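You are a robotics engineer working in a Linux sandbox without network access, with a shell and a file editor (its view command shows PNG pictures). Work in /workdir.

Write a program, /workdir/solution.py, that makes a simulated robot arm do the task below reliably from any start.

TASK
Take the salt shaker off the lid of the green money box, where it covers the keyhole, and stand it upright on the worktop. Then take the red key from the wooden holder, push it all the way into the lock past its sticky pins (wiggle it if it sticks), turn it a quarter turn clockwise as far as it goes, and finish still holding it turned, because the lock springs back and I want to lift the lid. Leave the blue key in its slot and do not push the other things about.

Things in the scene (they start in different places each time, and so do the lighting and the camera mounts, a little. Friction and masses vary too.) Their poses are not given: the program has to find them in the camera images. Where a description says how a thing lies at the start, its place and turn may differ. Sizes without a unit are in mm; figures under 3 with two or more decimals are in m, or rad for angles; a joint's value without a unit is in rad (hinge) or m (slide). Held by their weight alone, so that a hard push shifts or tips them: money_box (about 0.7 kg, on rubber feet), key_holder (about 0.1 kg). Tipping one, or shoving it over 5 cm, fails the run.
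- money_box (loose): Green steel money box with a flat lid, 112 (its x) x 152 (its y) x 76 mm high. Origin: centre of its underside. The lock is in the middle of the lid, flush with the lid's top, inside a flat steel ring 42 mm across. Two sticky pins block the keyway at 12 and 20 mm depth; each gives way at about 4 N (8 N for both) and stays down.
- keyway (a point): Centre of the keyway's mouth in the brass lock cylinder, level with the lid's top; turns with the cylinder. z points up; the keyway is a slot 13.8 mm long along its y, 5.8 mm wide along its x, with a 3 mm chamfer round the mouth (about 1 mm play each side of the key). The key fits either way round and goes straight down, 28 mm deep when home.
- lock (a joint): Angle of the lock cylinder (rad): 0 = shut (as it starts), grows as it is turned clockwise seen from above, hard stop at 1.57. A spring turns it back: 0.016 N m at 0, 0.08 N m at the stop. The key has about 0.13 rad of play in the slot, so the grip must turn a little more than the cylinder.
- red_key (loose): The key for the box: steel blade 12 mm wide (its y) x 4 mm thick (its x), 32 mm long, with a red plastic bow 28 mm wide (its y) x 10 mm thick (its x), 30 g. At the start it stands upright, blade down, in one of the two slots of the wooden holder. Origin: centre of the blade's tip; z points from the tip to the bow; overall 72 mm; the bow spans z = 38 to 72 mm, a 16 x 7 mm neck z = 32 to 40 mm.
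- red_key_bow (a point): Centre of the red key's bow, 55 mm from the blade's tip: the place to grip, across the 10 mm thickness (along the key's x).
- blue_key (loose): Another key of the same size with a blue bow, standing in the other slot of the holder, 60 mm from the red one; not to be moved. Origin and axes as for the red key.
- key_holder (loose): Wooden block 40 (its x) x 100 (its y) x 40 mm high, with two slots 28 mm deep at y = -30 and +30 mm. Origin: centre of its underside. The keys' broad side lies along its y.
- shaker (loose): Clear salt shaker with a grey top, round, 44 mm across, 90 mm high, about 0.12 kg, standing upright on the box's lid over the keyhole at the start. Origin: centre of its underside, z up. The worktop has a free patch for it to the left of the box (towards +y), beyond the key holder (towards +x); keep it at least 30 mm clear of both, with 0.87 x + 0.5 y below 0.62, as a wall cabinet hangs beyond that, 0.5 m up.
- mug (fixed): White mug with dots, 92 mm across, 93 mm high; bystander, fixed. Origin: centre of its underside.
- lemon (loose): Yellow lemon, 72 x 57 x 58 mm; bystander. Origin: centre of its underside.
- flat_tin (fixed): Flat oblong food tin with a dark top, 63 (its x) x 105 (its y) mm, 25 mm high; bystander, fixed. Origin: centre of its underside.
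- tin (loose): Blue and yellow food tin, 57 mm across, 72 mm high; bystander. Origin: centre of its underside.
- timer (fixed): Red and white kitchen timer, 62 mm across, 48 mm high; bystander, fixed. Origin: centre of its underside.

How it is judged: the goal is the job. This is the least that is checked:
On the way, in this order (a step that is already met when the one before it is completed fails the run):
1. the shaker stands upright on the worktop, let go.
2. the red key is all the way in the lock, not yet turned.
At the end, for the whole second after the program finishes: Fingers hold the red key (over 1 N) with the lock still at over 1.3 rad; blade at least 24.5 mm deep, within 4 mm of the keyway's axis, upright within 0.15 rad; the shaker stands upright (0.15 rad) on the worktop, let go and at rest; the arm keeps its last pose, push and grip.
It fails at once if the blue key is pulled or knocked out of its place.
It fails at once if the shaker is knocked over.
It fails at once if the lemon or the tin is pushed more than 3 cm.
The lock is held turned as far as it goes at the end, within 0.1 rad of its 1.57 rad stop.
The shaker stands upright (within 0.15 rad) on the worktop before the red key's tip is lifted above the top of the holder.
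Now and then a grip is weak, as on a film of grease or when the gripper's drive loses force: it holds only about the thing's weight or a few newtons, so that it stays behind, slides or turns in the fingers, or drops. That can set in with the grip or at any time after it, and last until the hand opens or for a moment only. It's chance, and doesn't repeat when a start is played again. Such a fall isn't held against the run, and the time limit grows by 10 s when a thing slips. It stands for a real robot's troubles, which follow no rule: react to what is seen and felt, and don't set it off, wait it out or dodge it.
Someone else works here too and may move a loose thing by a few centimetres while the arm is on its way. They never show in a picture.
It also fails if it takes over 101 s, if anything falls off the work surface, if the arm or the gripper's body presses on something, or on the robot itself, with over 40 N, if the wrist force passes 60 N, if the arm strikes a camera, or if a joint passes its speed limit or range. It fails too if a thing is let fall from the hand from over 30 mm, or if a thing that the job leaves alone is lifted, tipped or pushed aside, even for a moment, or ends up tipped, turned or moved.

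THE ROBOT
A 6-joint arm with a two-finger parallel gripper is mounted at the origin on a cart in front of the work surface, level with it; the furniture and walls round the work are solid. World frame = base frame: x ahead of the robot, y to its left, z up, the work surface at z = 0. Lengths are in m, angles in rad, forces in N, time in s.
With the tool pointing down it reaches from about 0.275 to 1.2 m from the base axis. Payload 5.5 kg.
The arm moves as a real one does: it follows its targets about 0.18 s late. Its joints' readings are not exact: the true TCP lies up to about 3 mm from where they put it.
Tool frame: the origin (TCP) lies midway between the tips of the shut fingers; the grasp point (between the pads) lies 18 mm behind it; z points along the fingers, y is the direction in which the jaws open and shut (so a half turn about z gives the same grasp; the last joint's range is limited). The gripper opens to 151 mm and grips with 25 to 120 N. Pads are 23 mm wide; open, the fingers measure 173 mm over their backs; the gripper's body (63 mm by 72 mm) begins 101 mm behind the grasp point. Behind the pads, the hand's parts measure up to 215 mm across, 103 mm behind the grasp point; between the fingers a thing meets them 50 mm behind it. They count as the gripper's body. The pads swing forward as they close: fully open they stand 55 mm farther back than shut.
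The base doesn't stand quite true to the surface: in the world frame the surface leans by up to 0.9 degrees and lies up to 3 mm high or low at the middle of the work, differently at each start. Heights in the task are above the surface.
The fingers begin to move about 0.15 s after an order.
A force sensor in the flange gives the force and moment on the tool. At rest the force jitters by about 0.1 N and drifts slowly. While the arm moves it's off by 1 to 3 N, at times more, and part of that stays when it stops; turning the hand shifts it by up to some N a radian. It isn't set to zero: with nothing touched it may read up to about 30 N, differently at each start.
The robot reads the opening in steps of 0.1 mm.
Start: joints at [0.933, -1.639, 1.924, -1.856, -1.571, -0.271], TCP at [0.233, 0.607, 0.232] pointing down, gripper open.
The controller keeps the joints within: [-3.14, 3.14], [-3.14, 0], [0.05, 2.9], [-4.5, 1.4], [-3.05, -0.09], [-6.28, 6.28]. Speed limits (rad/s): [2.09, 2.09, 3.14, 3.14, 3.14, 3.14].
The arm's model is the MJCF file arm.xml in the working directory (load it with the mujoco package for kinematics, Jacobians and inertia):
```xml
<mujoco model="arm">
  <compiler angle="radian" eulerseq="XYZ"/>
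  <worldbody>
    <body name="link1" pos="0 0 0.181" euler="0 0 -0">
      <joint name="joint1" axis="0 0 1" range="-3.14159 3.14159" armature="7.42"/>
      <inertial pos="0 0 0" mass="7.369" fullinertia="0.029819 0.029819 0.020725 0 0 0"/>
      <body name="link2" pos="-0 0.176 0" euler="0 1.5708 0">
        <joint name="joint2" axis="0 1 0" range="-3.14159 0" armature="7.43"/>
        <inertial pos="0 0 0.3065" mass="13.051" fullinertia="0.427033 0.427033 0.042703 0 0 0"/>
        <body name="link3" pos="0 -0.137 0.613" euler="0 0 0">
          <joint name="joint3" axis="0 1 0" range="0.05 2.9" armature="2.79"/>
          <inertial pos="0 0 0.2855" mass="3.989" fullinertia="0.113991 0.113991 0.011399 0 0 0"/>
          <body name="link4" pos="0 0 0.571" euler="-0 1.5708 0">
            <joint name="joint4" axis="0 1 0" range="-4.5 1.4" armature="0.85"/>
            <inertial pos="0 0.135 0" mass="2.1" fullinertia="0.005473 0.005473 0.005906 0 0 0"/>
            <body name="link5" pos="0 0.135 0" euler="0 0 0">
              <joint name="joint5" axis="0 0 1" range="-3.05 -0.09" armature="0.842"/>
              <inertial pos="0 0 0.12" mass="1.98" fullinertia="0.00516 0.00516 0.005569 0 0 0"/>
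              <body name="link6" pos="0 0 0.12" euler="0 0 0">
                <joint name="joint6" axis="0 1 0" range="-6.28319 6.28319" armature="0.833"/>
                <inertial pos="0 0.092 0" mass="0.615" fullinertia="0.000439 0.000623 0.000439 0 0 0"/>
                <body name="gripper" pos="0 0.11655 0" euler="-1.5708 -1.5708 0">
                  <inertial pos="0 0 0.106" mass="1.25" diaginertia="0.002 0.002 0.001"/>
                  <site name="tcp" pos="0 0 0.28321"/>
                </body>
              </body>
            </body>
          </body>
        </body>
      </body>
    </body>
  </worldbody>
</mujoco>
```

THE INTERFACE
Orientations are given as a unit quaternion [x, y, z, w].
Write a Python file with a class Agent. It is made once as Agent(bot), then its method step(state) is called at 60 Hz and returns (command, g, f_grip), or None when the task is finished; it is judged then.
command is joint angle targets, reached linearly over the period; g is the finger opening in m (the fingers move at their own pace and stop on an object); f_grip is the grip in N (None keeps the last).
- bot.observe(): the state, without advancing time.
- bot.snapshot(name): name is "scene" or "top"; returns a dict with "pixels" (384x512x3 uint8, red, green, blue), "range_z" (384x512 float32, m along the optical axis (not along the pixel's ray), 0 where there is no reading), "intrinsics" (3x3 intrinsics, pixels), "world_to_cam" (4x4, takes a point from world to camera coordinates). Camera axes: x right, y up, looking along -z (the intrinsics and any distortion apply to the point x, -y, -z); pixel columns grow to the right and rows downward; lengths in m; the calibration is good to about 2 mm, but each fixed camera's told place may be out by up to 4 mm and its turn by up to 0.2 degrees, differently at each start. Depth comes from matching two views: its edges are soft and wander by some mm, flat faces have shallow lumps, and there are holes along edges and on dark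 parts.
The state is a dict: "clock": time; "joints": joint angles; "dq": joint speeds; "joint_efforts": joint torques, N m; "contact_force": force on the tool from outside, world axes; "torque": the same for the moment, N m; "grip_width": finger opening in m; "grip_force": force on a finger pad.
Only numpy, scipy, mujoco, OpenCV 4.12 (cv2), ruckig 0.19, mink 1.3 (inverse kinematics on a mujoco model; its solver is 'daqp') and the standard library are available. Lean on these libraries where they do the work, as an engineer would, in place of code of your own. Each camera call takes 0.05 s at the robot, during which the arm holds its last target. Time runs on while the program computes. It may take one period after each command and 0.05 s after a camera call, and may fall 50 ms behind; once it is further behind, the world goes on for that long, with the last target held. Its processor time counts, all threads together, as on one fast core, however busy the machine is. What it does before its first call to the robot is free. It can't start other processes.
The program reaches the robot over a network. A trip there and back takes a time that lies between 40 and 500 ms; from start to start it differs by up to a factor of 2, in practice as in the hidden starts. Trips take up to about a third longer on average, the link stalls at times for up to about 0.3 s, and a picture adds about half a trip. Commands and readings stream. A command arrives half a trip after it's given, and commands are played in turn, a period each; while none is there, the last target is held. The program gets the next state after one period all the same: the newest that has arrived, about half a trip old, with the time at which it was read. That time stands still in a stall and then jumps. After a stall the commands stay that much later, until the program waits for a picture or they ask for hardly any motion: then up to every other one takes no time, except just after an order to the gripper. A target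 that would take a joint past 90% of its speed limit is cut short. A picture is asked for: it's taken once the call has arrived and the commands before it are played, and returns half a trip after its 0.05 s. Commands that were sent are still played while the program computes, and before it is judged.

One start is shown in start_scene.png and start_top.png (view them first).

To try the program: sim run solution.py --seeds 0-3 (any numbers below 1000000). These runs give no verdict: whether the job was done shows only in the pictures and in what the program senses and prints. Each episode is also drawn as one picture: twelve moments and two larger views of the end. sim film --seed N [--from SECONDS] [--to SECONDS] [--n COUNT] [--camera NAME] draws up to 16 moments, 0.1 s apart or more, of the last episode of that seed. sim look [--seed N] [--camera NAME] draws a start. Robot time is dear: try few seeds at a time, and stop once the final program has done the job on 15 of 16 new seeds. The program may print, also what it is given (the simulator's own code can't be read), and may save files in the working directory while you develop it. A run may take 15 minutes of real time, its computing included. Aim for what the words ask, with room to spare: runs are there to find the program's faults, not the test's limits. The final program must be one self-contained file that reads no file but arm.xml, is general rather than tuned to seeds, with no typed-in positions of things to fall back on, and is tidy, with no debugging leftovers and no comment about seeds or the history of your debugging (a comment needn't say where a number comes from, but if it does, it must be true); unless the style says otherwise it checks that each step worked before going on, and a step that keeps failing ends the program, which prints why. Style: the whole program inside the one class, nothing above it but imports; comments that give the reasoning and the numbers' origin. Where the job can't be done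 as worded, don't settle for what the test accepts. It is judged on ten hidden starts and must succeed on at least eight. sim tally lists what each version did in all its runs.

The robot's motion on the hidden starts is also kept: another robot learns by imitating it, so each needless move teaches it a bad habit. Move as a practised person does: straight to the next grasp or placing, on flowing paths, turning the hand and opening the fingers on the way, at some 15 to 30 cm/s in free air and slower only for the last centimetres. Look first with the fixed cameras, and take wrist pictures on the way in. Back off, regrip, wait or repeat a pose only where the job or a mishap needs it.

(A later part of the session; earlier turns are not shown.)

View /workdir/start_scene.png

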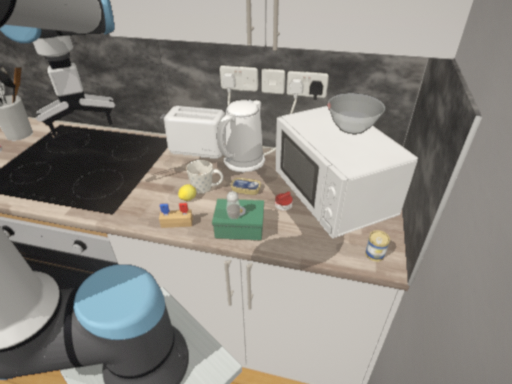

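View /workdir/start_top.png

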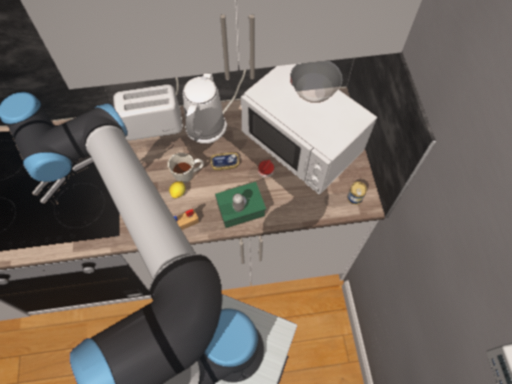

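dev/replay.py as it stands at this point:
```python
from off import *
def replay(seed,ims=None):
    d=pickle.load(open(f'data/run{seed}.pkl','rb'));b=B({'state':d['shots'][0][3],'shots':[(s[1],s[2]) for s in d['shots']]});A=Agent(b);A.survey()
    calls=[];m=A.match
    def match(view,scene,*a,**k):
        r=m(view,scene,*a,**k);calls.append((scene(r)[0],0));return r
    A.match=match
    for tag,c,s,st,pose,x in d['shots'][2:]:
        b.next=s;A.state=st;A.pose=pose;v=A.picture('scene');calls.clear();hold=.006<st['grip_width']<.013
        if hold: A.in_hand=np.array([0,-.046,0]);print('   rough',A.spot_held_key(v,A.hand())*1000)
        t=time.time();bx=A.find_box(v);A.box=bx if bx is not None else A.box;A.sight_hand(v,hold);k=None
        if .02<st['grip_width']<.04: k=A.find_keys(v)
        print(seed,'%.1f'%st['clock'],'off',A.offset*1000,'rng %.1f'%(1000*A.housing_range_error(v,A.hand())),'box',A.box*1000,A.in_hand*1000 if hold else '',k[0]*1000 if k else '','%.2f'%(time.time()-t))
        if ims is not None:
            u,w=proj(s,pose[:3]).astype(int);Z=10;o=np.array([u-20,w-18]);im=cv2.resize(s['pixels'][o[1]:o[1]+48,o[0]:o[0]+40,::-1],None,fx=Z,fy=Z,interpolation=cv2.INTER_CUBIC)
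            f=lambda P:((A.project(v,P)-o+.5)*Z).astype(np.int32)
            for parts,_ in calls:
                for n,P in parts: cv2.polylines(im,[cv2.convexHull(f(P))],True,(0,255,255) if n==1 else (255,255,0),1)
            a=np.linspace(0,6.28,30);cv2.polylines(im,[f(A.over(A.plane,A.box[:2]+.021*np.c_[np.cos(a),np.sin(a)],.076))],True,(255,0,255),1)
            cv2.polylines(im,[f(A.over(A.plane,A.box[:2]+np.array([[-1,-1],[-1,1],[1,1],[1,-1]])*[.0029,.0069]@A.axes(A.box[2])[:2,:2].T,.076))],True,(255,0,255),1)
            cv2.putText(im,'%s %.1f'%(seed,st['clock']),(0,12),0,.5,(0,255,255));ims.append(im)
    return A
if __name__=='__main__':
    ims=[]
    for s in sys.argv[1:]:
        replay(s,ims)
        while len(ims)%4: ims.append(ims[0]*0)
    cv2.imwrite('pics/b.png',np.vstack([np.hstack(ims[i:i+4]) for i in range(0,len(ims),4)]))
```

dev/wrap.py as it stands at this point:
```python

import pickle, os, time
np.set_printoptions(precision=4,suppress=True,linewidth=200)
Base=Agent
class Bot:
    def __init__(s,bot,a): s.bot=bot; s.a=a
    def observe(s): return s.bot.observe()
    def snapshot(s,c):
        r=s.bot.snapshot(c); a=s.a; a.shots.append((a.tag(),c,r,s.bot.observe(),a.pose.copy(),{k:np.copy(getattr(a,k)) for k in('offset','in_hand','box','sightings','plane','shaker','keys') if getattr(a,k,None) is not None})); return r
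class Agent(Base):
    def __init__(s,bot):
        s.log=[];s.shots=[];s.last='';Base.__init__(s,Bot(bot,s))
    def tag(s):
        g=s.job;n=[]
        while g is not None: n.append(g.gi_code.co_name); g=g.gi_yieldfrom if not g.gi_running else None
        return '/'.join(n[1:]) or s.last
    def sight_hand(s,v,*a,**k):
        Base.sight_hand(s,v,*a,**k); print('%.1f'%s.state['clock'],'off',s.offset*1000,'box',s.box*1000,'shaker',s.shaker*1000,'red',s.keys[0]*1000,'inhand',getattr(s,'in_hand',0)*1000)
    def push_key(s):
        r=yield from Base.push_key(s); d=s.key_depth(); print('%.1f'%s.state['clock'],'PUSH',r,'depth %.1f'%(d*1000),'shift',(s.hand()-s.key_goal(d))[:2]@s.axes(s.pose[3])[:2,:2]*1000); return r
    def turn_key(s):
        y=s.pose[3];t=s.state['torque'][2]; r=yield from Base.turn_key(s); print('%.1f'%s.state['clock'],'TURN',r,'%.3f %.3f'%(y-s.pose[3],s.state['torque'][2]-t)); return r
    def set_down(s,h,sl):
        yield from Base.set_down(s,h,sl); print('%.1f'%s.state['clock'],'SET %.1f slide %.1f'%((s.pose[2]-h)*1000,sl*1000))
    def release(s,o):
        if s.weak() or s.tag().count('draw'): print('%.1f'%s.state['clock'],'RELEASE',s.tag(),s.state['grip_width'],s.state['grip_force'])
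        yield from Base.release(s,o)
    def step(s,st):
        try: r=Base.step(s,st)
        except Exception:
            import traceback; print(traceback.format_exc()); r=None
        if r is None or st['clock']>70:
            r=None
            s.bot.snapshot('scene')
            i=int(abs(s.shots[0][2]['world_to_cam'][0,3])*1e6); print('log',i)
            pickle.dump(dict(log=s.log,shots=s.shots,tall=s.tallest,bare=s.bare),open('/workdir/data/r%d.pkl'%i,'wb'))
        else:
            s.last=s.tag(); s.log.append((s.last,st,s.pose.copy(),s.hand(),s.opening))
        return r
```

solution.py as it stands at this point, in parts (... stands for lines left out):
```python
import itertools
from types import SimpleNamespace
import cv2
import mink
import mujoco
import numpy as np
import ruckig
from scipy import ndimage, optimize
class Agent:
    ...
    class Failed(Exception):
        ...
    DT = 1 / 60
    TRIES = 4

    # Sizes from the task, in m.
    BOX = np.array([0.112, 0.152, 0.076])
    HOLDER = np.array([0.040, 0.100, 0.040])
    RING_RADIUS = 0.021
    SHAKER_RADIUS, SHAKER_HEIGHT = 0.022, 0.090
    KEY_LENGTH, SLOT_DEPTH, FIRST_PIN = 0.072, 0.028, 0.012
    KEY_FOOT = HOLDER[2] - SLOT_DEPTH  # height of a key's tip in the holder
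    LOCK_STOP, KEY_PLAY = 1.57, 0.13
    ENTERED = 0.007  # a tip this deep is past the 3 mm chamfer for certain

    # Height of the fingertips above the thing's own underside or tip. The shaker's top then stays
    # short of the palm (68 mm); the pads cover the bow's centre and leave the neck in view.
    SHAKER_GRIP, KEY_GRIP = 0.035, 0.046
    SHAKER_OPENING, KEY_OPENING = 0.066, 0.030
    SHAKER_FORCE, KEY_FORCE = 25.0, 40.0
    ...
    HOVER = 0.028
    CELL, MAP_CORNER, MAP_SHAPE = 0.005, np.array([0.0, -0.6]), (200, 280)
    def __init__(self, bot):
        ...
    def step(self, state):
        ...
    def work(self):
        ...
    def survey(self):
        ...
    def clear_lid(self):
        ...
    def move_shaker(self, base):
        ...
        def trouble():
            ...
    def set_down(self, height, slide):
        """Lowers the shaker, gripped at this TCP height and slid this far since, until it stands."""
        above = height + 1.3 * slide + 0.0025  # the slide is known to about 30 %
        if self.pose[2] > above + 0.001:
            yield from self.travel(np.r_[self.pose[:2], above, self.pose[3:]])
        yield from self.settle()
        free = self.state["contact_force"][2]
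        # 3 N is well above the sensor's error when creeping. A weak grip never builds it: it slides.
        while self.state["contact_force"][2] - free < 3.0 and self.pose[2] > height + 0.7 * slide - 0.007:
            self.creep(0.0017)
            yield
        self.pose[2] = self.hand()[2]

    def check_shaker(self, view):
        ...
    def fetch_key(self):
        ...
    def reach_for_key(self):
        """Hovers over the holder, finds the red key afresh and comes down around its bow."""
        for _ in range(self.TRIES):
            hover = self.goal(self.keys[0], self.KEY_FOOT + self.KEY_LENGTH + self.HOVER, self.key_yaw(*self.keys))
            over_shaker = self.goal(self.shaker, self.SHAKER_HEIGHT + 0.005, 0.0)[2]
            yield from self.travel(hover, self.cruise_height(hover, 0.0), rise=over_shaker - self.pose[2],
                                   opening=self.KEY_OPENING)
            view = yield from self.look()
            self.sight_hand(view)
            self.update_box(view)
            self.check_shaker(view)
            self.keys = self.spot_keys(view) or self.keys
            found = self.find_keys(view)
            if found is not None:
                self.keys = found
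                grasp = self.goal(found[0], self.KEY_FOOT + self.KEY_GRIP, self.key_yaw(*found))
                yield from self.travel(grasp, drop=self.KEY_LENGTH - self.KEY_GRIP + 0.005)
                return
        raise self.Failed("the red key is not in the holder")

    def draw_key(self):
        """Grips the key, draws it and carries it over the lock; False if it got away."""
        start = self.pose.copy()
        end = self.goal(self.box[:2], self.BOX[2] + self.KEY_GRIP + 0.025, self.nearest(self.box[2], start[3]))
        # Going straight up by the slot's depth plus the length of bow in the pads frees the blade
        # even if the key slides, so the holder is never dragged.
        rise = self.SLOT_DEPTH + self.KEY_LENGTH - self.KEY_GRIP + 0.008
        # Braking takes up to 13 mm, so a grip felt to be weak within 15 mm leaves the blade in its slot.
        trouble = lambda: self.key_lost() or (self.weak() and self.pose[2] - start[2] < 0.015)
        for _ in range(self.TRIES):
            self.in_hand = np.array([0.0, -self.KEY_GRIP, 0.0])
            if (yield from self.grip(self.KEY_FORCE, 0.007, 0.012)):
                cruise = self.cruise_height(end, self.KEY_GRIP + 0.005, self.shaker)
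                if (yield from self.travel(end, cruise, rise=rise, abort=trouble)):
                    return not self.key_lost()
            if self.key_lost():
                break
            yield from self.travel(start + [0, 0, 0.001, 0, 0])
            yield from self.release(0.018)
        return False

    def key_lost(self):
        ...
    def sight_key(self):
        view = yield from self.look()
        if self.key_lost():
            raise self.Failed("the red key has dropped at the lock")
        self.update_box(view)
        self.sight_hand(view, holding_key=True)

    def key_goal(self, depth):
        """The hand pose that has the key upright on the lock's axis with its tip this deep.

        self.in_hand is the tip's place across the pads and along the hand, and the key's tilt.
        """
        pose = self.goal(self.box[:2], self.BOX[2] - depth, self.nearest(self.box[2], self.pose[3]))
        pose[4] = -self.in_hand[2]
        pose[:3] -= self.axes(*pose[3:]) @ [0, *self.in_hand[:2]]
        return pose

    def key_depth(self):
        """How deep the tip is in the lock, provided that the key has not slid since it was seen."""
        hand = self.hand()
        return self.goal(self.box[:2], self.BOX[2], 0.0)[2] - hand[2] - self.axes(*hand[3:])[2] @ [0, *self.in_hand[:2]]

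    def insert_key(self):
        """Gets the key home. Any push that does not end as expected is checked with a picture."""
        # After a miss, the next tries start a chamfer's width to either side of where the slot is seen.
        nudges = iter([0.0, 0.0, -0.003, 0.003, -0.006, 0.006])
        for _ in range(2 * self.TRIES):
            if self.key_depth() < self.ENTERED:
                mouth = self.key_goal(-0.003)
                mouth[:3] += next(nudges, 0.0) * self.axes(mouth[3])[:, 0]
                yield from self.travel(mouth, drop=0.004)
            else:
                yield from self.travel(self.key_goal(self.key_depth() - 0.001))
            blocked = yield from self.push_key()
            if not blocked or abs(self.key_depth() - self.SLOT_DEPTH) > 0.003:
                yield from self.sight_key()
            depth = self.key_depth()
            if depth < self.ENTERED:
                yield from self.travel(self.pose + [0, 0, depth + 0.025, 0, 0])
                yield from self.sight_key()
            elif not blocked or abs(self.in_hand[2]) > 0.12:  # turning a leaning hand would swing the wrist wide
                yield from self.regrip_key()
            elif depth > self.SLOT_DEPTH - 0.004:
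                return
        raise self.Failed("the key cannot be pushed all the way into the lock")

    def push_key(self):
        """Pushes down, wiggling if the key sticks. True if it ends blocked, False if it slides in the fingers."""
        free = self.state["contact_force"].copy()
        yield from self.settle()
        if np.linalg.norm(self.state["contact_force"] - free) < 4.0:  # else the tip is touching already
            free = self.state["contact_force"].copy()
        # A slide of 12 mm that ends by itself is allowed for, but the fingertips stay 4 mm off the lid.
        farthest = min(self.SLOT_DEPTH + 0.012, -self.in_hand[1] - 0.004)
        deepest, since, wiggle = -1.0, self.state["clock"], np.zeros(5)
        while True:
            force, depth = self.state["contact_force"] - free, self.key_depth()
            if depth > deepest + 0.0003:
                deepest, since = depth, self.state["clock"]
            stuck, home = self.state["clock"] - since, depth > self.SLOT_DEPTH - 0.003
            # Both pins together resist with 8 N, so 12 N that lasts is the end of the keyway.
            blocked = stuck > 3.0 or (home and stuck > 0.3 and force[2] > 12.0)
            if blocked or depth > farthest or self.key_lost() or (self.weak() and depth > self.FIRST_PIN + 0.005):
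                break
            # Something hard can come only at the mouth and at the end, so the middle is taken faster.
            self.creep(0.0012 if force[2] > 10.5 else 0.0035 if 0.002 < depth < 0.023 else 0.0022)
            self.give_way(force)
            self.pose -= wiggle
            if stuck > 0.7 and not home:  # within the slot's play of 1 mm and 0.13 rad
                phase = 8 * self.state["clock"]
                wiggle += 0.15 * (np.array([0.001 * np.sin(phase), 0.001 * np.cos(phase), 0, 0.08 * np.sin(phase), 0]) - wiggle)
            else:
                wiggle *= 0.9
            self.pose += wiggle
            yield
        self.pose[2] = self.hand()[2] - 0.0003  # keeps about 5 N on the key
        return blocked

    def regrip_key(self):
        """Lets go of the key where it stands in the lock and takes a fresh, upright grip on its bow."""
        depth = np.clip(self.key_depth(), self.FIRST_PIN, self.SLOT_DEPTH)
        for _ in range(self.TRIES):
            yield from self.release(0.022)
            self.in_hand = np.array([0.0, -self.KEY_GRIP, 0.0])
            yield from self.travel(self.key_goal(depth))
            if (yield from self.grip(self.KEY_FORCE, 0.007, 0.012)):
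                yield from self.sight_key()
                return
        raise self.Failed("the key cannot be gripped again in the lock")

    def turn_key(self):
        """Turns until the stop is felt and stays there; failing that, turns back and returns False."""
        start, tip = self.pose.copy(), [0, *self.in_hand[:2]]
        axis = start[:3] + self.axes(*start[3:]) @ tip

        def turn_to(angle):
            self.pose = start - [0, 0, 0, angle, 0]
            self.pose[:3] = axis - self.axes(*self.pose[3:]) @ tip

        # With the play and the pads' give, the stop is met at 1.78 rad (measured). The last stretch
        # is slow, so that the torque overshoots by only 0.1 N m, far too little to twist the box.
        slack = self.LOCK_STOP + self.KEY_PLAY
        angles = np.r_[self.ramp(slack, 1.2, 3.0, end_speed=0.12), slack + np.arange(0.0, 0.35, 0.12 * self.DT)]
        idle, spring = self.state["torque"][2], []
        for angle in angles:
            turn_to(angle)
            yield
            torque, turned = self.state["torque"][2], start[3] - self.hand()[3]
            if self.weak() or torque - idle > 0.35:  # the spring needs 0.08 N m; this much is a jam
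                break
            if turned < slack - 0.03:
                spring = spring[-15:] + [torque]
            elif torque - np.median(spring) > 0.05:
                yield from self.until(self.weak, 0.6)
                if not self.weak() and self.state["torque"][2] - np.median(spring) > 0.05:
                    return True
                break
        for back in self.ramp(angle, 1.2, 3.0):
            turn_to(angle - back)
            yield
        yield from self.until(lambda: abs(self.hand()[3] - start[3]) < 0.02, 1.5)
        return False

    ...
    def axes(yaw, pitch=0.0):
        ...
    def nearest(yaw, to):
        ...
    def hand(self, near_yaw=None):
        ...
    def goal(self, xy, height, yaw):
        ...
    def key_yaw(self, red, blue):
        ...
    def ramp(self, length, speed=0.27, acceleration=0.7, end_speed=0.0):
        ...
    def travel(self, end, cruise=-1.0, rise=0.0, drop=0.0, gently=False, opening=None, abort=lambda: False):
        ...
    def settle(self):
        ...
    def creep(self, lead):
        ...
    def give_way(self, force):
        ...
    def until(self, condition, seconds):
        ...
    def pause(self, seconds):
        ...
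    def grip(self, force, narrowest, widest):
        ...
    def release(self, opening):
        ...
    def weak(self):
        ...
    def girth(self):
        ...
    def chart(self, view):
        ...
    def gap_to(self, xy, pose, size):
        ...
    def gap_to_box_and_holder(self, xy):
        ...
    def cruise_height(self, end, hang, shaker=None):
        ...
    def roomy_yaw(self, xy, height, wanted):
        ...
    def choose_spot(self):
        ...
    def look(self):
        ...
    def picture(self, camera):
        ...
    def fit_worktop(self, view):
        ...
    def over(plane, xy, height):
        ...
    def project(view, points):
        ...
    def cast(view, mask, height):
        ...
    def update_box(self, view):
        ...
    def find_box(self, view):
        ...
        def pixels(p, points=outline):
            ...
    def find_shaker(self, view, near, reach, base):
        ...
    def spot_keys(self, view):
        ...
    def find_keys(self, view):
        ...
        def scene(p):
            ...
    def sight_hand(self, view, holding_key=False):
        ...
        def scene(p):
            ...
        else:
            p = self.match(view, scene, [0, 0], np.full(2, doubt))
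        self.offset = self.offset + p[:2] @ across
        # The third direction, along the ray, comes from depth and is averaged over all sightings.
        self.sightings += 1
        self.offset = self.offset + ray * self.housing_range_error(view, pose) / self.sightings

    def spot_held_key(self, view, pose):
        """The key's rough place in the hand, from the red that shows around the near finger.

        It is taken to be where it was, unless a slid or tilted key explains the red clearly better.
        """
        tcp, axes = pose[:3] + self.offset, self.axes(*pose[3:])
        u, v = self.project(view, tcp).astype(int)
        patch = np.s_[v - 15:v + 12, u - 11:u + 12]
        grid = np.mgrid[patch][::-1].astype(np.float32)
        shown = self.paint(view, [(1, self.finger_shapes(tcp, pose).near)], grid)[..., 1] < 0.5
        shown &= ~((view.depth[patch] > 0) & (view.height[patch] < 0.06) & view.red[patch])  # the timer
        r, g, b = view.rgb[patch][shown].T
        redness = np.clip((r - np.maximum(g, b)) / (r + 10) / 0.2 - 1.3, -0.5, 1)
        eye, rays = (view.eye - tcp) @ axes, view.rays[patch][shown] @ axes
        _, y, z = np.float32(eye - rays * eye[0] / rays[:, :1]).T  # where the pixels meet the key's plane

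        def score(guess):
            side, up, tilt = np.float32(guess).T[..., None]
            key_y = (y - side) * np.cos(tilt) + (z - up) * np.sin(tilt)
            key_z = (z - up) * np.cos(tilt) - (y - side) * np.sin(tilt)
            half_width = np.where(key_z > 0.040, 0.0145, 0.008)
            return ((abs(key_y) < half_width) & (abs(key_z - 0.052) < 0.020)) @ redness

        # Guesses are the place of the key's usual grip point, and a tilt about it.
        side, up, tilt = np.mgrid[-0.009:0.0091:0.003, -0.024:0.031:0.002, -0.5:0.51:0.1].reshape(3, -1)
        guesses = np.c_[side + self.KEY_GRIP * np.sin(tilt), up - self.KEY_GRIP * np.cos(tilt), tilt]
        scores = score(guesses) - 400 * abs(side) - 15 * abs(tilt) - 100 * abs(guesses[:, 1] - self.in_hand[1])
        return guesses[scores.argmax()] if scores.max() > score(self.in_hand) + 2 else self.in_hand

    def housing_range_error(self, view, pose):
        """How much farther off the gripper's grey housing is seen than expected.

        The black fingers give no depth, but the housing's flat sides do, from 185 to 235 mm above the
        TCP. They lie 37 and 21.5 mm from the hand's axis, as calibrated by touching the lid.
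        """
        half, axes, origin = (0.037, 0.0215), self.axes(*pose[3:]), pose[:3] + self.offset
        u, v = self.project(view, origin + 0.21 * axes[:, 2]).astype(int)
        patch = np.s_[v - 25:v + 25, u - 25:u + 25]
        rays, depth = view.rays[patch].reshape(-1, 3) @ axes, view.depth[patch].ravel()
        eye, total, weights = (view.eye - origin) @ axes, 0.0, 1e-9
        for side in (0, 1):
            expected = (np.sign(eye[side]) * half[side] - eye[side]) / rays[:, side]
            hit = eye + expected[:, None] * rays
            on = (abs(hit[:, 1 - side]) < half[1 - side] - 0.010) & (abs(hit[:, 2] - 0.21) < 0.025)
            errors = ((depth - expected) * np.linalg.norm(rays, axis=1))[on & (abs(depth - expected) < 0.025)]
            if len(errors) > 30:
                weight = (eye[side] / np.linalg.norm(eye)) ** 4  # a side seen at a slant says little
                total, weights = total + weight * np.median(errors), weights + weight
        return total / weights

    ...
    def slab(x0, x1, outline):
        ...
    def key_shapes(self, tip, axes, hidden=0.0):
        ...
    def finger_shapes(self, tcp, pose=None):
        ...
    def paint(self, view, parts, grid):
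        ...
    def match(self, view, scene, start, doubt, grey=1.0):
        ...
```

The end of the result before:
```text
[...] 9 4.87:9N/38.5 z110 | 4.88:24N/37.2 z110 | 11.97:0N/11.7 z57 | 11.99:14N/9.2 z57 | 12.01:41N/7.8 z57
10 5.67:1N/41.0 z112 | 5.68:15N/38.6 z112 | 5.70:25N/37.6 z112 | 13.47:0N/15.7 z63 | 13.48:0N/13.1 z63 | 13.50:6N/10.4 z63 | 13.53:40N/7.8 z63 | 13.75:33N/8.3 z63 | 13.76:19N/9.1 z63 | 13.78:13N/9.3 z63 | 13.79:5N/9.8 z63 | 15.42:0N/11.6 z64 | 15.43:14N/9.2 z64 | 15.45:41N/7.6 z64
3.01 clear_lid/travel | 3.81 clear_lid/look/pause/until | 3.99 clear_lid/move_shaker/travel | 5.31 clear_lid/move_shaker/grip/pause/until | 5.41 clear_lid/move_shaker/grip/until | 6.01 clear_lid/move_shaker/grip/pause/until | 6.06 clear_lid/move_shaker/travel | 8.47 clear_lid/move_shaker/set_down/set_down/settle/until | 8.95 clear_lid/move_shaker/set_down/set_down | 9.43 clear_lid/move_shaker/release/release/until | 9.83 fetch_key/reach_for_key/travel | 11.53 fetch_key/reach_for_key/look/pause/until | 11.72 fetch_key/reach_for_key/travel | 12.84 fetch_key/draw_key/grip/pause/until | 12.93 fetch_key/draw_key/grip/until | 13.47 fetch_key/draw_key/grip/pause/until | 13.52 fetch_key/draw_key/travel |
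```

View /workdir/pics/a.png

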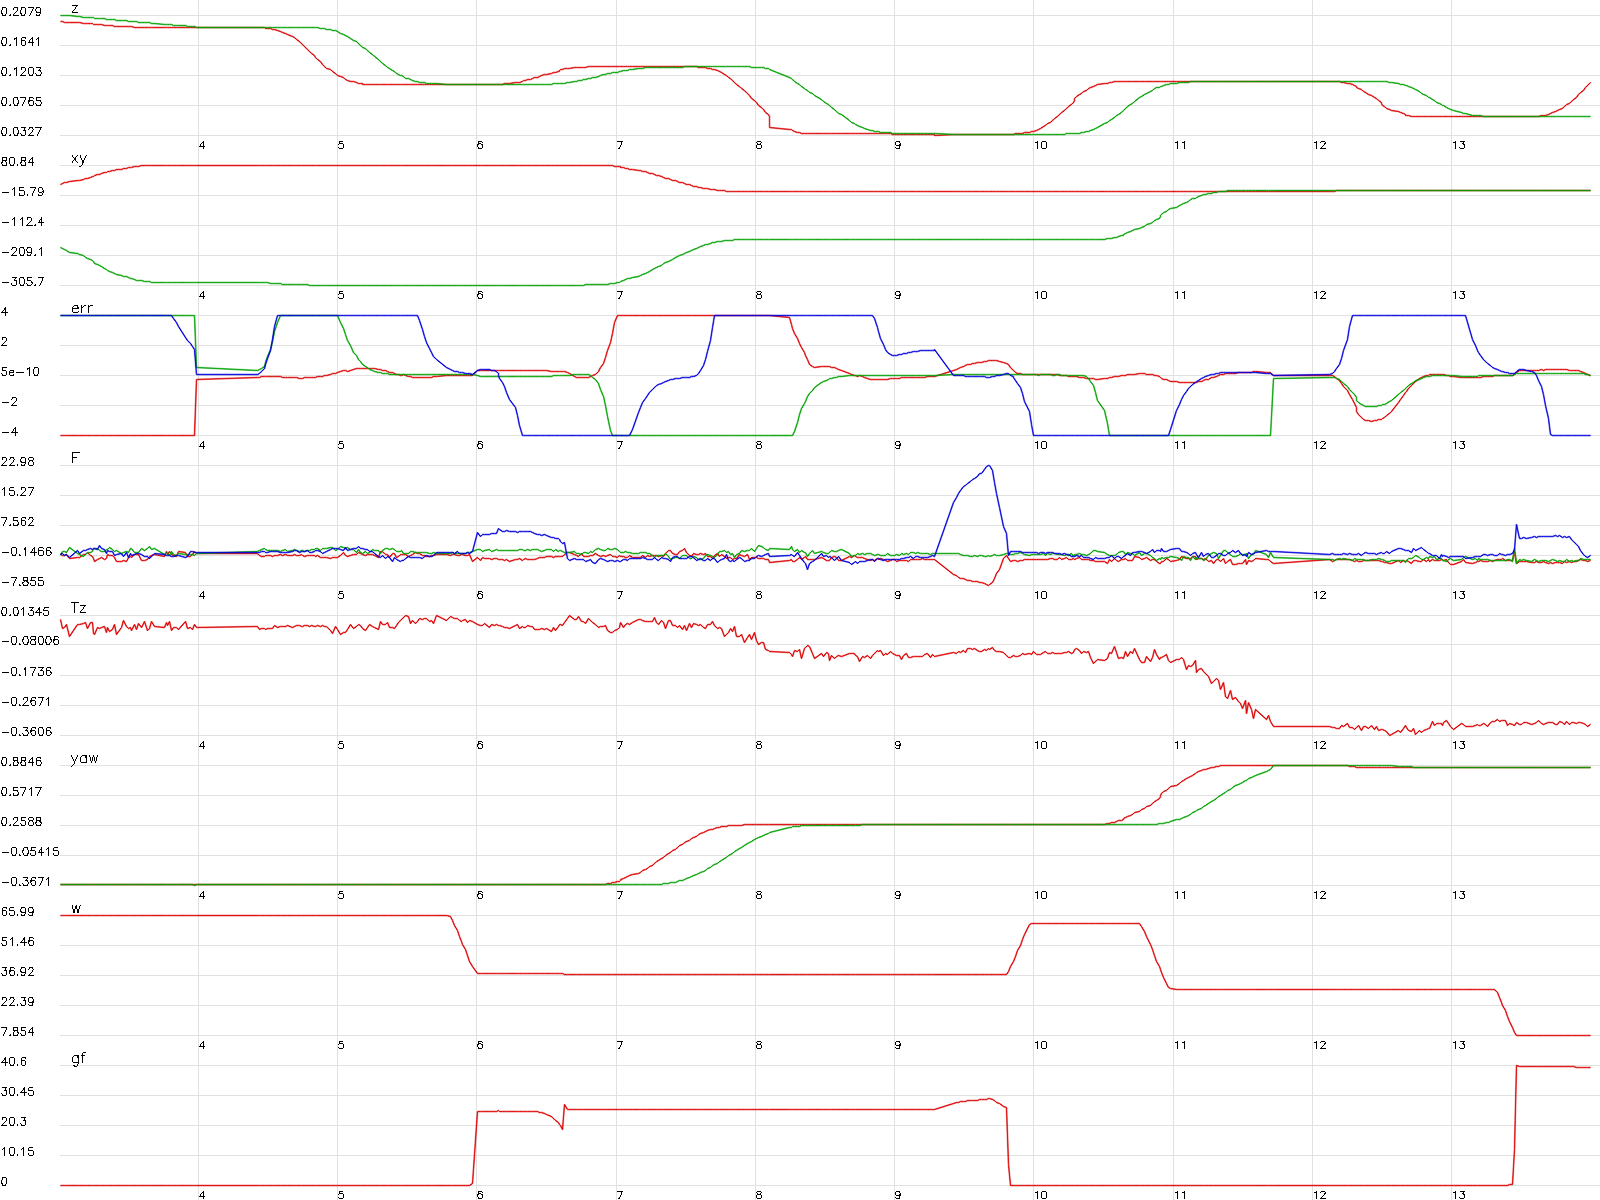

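```bash
cd /workdir; python - <<'E'
s=open('solution.py').read()
def rep(a,b,n=1):
    global s
    assert s.count(a)>=1,a
    s=s.replace(a,b)
def between(a,b,new):
    global s
    i=s.index(a);j=s.index(b,i);s=s[:i]+new+s[j:]
rep("(0.037, 0.0215)","(0.036, 0.0205)");rep("37 and 21.5 mm","36 and 20.5 mm")
rep("self.creep(0.0017)","self.creep(0.0014)")
rep("self.KEY_FORCE, 0.007, 0.012","self.KEY_FORCE, 0.006, 0.012")
rep('''                self.keys = found
                grasp = self.goal(found[0], self.KEY_FOOT + self.KEY_GRIP, self.key_yaw(*found))
''','''                self.keys, self.red_behind = found, view.red
                grasp = self.goal(found[0], self.KEY_FOOT, self.key_yaw(*found))
                grasp[:3] -= self.axes(grasp[3]) @ [0, *self.usual_hold()[:2]]
''')
rep('''    def draw_key(self):''','''    def usual_hold(self):
        """The tip's place across the pads and along the hand, and the key's tilt, in a fresh grip.

        The bow is 5 mm wider than the pads. All of that is left on the side that the camera will
        see at the lock, where the strip of red shows whether the key has slid.
        """
        sight = np.arctan2(*(self.box[:2] - self.eye[:2])[::-1])
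        side = 0.0025 * np.sign(np.tan(self.box[2] - sight) * np.cos(sight - self.nearest(self.box[2], self.pose[3])))
        return np.array([side, -self.KEY_GRIP, 0.0])

    def draw_key(self):''')
rep('''            self.in_hand = np.array([0.0, -self.KEY_GRIP, 0.0])
            if (yield from self.grip''','''            self.in_hand = self.usual_hold()
            if (yield from self.grip''')
between("    def key_goal(","    def key_depth(",'''    def key_goal(self, depth, lean=0.0):
        """The hand pose that has the key, held as self.in_hand says, this deep in the lock."""
        pose = self.goal(self.box[:2], self.BOX[2] - depth, self.nearest(self.box[2], self.pose[3]))
        pose[4] = lean - self.in_hand[2]
        pose[:3] += self.axes(pose[3])[:, 1] * self.tip_aside(depth, lean)
        pose[:3] -= self.axes(*pose[3:]) @ [0, *self.in_hand[:2]]
        return pose

    @staticmethod
    def tip_aside(depth, lean):
        """A leaning key crosses the lock's axis midway between the chamfer's foot and its tip."""
        return (depth - 0.003) / 2 * np.tan(lean)

''')
rep('''            elif depth > self.SLOT_DEPTH - 0.004:
                return''','''            elif depth > self.LAST_PIN + 0.002:  # past the pins only the keyway's end can block it
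                return''')
rep("KEY_LENGTH, SLOT_DEPTH, FIRST_PIN = 0.072, 0.028, 0.012","KEY_LENGTH, SLOT_DEPTH, FIRST_PIN, LAST_PIN = 0.072, 0.028, 0.012, 0.020")
between("        deepest, since, wiggle =","    def turn_key(",'''        times, depths, wiggle = [], [], np.zeros(5)
        # Depth gained in the last seconds; until that long has passed, a large number.
        gained = lambda seconds: depths[-1] - np.interp(times[-1] - seconds, times, depths, left=-1.0)
        while True:
            force, depth = self.state["contact_force"] - free, self.key_depth()
            times.append(self.state["clock"])
            depths.append(depth)
            # Both pins together resist with 8 N, so 12 N that lasts is the end of the keyway.
            deep = depth > self.SLOT_DEPTH - 0.003
            blocked = gained(2.5) < 0.001 or (deep and gained(0.35) < 0.0003 and force[2] > 12.0)
            if blocked or depth > farthest or self.key_lost() or (self.weak() and depth > self.FIRST_PIN + 0.005):
                break
            # Something hard can come only at the mouth and at the end, so the middle is taken faster.
            self.creep(0.0012 if force[2] > 10.5 else 0.0038 if 0.002 < depth < 0.024 else 0.0024)
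            self.give_way(force)
            phase, sticks = 8 * len(times) * self.DT, gained(0.8) < 0.0006 and force[2] > 8.0 and not deep
            # The wiggle stays within the slot's play of 1 mm and 0.13 rad, and fades in and out.
            swing = np.array([0.001 * np.sin(phase), 0.001 * np.cos(phase), 0.0, 0.1 * np.sin(phase), 0.0])
            change = 0.15 * (sticks * swing - wiggle)
            wiggle += change
            self.pose += change
            yield
        self.pose[2] = self.hand()[2] - 0.0003  # keeps about 5 N on the key
        return blocked

    def regrip_key(self):
        """Takes a fresh grip on the key in the lock.

        Let go on the first pin, it leans over by about 0.3 rad along the slot. So the fingers rise
        just parted, which bares the bow but still guides it, and then close on it as it leans.
        """
        depth = np.clip(self.key_depth(), self.FIRST_PIN, self.SLOT_DEPTH)
        for _ in range(self.TRIES):
            yield from self.release(0.015)
            self.in_hand = self.usual_hold()
            yield from self.travel(self.key_goal(depth - 0.012))
            view = yield from self.look()
            depth, lean = self.spot_key_in_lock(view, depth)
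            yield from self.travel(self.key_goal(depth, lean))
            if (yield from self.grip(self.KEY_FORCE, 0.006, 0.012)):
                yield from self.travel(self.key_goal(depth - 0.001))
                if not self.weak():
                    return
            if self.key_lost():
                break
        raise self.Failed("the key cannot be gripped again in the lock")

''')
rep('''            else:
                yield from self.travel(self.key_goal(self.key_depth() - 0.001))
            blocked''','''            blocked''')
rep('''                return
        raise self.Failed("the key cannot be pushed all''','''                return
            else:  # jammed: ease off, straighten it as it is now seen to sit, and push again
                yield from self.travel(self.key_goal(depth - 0.003))
        raise self.Failed("the key cannot be pushed all''')
between("        idle, spring =","        for back in",'''        turned, torques = [], []
        # The sensor's zero shifts by up to 0.4 N m a radian as the hand turns, while something solid
        # gives 2.5 N m a radian (both measured). So it is the rise over a short angle that tells.
        rise = lambda over: np.median(torques[-3:]) - np.interp(turned[-1] - over, turned, torques)

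        def feel():
            turned.append(max([start[3] - self.hand()[3], *turned[-1:]]))
            torques.append(self.state["torque"][2])

        for angle in angles:
            turn_to(angle)
            yield
            feel()
            if self.weak() or rise(0.2) > 0.3:  # the grip has failed, or the lock jams short of its stop
                break
            if turned[-1] > slack and rise(0.04) > 0.05:
                yield from self.until(self.weak, 0.6)
                feel()
                if not self.weak() and torques[-1] - np.interp(turned[-1] - 0.08, turned, torques) > 0.08:
                    return True
                break
''')
between("    def spot_held_key(","    def housing_range_error(",'''    def red_scores(self, view, pose, holds):
        """How well each (side, up, tilt) of the key explains the red that shows round the near finger."""
        tcp, axes = pose[:3] + self.offset, self.axes(*pose[3:])
        u, v = self.project(view, tcp).astype(int)
        patch = np.s_[v - 15:v + 12, u - 12:u + 13]
        grid = np.mgrid[patch][::-1].astype(np.float32)
        shown = self.paint(view, [(1, self.finger_shapes(tcp, pose).near)], grid)[..., 1] < 0.6
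        r, g, b = view.rgb[patch][shown].T
        redness = np.clip((r - np.maximum(g, b)) / (r + 10) / 0.2 - 1.2, -0.5, 1)
        # Red that was there before the key came is the timer's, and proves nothing.
        timer = ndimage.binary_dilation(self.red_behind[patch])[shown]
        redness[timer] = np.minimum(redness[timer], 0)
        eye, rays = (view.eye - tcp) @ axes, view.rays[patch][shown] @ axes
        _, y, z = np.float32(eye - rays * eye[0] / rays[:, :1]).T  # where the pixels meet the key's plane
        side, up, tilt = np.float32(holds).T[..., None]
        key_y = (y - side) * np.cos(tilt) + (z - up) * np.sin(tilt)
        key_z = (z - up) * np.cos(tilt) - (y - side) * np.sin(tilt)
        # Bow and neck, with edges as soft as a pixel; from above, the bow's top adds 2 mm.
        inside = np.minimum(np.where(key_z > 0.040, 0.014, 0.008) - abs(key_y), 0.0205 - abs(key_z - 0.0535))
        return np.clip(inside / 0.003 + 0.5, 0, 1) @ redness

    def spot_held_key(self, view, pose):
        """The key's rough hold: as it was, unless a slid or tilted key explains the red clearly better."""
        side, slide, tilt = np.mgrid[-0.006:0.0061:0.003, -0.024:0.031:0.002, -0.4:0.41:0.1].reshape(3, -1)
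        holds = np.c_[side + self.KEY_GRIP * np.sin(tilt), slide - self.KEY_GRIP * np.cos(tilt), tilt]
        scores = self.red_scores(view, pose, np.vstack([self.in_hand, holds]))
        scores[1:] -= 1.0 + abs(np.c_[side, holds[:, 1:]] - self.in_hand) @ [200, 50, 10]
        return np.vstack([self.in_hand, holds])[scores.argmax()]

    def spot_key_in_lock(self, view, likely_depth):
        """The depth and lean of the key standing in the lock between the parted fingers."""
        pose = self.hand()
        depth, lean = np.mgrid[0.010:0.0281:0.001, -0.44:0.441:0.02].reshape(2, -1)
        _, side, up = (self.goal(self.box[:2], self.BOX[2], 0.0)[:3] - pose[:3]) @ self.axes(pose[3])
        scores = self.red_scores(view, pose, np.c_[side + self.tip_aside(depth, lean), up - depth, lean])
        best = np.argmax(scores - 100 * abs(depth - likely_depth) - 3 * abs(lean))
        return depth[best], lean[best]

''')
open('solution.py','w').write(s)
s=open('dev/replay.py').read()
s=s.replace("        if hold: A.in_hand","        if .02<st['grip_width']<.04: A.red_behind=v.red\n        if hold: A.in_hand").replace("np.array([0,-.046,0])","x.get('in_hand',np.array([0,-.046,0]))")
s=s.replace("        t=time.time();","        if .013<st['grip_width']<.02 or (hold and pose[2]<.12): print('   inlock',A.spot_key_in_lock(v,.012))\n        t=time.time();")
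open('dev/replay.py','w').write(s)
s=open('dev/wrap.py').read()
s=s.replace("    def step(s,st):","""    def spot_key_in_lock(s,v,d):
        r=Base.spot_key_in_lock(s,v,d); print('%.1f'%s.state['clock'],'INLOCK',d,r); return r
    def step(s,st):""")
open('dev/wrap.py','w').write(s)
E
python dev/replay.py 0 5 6 7 8 9 10 2>&1 | grep -v Warn | cut -c1-150 | grep -A1 -E "rough|inlock"
```

```text
   rough [  0. -46.   0.]
0 16.5 off [-4.5972 -0.6151  7.0318] rng -1.0 box [566.3135 137.3968 195.0728] [ -1.3643 -47.3454   3.1552]  0.13
   rough [ -3. -34.   0.]
   inlock (np.float64(0.01), np.float64(-0.03999999999999998))
0 21.6 off [-3.9997 -1.1264  6.9221] rng 0.4 box [566.3333 137.5787 196.1118] [ -1.5198 -33.8364  -0.1917]  0.08
--
   rough [  0. -46.   0.]
5 16.4 off [ 1.0616  4.9279 -0.0274] rng 0.4 box [525.26    71.0744 502.802 ] [ -0.0728 -48.9064   2.5513]  0.08
   rough [  3.1388 -41.0831 200.    ]
   inlock (np.float64(0.019000000000000003), np.float64(0.2))
5 28.8 off [ 1.7078  3.2033 -1.0632] rng 0.5 box [525.2334  70.7512 502.159 ] [  2.1647 -44.5045 203.7724]  0.12
--
   rough [  0. -46.   0.]
6 14.4 off [0.0633 4.8955 4.102 ] rng -0.8 box [495.3819 178.0086 240.2037] [  1.7759 -49.2558  -4.4956]  0.08
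   rough [  0. -46.   0.]
   inlock (np.float64(0.025), np.float64(0.06))
6 26.0 off [0.5523 3.5528 3.9466] rng -1.3 box [495.1535 177.8204 246.6715] [  1.232  -46.8414   0.1497]  0.08
--
   rough [  0. -50.   0.]
7 14.6 off [-2.6622  3.0305  0.9034] rng 1.2 box [445.9271 208.7078 335.1438] [ -0.8319 -52.1844  -5.2816]  0.07
   rough [ -0.795  -52.2015  -4.8967]
   inlock (np.float64(0.027000000000000003), np.float64(0.08000000000000002))
7 26.1 off [-2.3359  2.1746  0.0909] rng 0.4 box [445.9483 208.5573 332.126 ] [ -1.6868 -51.8876  -8.7456]  0.07
--
   rough [  3. -48.   0.]
8 15.7 off [3.7373 4.5425 1.427 ] rng -0.8 box [510.1986  88.1047 677.869 ] [  2.8801 -48.8041  -4.3247]  0.06
   rough [  3. -40.   0.]
   inlock (np.float64(0.01), np.float64(0.0))
8 21.1 off [3.6707 3.7753 0.7921] rng -0.0 box [510.1319  87.9936 677.9808] [  3.1241 -40.162   -6.8921]  0.06
   rough [  -7.5939  -41.9455 -300.    ]
   inlock (np.float64(0.01), np.float64(-0.22))
8 23.0 off [3.5689 3.7886 0.9566] rng -0.6 box [510.3826  88.0348 679.185 ] [  -5.7015  -42.6241 -302.8782]  0.07
   rough [ 12.5098 -42.0149   8.2667]
   inlock (np.float64(0.011), np.float64(-0.020000000000000018))
8 25.2 off [3.4359 3.6243 0.7368] rng -0.1 box [509.8381  87.8407 677.8571] [ 14.1327 -38.7897  -1.8163]  0.14
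   rough [ -11.9132  -40.3688 -400.    ]
   inlock (np.float64(0.01), np.float64(-0.2))
8 27.4 off [ 2.8297  2.9949 -0.2521] rng -0.2 box [510.1815  87.9885 674.7613] [ -10.7277  -42.1416 -395.445 ]  0.14
   rough [  0. -36.   0.]
   inlock (np.float64(0.012), np.float64(0.36000000000000004))
8 57.6 off [3.4213 2.9055 0.1363] rng 0.3 box [504.3701  83.019  618.7292] [  1.5385 -36.9046  -1.9654]  0.09
--
   rough [  3. -50.   0.]
9 14.5 off [-7.7465  0.8857 10.2383] rng -0.6 box [492.7916 163.5035 663.3298] [  2.7886 -50.9296 -21.5643]  0.09
   rough [ -6. -36.   0.]
   inlock (np.float64(0.012), np.float64(0.27999999999999997))
9 24.9 off [-7.4332 -0.1025  9.945 ] rng -0.6 box [492.7329 163.5029 665.1303] [ -1.8342 -38.2384   3.2258]  0.09
--
   rough [  0. -46.   0.]
10 18.2 off [-1.3794  3.1929  5.0469] rng 0.6 box [510.594   97.6804 286.8501] [  0.5632 -48.167    3.3106]  0.11
   rough [  0. -50.   0.]
   inlock (np.float64(0.027000000000000003), np.float64(0.06))
10 27.9 off [-0.7336  2.4401  5.8061] rng -1.5 box [511.0268  97.4525 279.5878] [ -1.2277 -51.5187  -8.9521]  0.13
   rough [ -3. -50.   0.]
   inlock (np.float64(0.026000000000000002), np.float64(0.10000000000000003))
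10 32.7 off [-0.7428  2.6682  6.0009] rng -0.0 box [512.0325  96.2222 270.6296] [ -4.1075 -50.3052 -12.5728]  0.07
```

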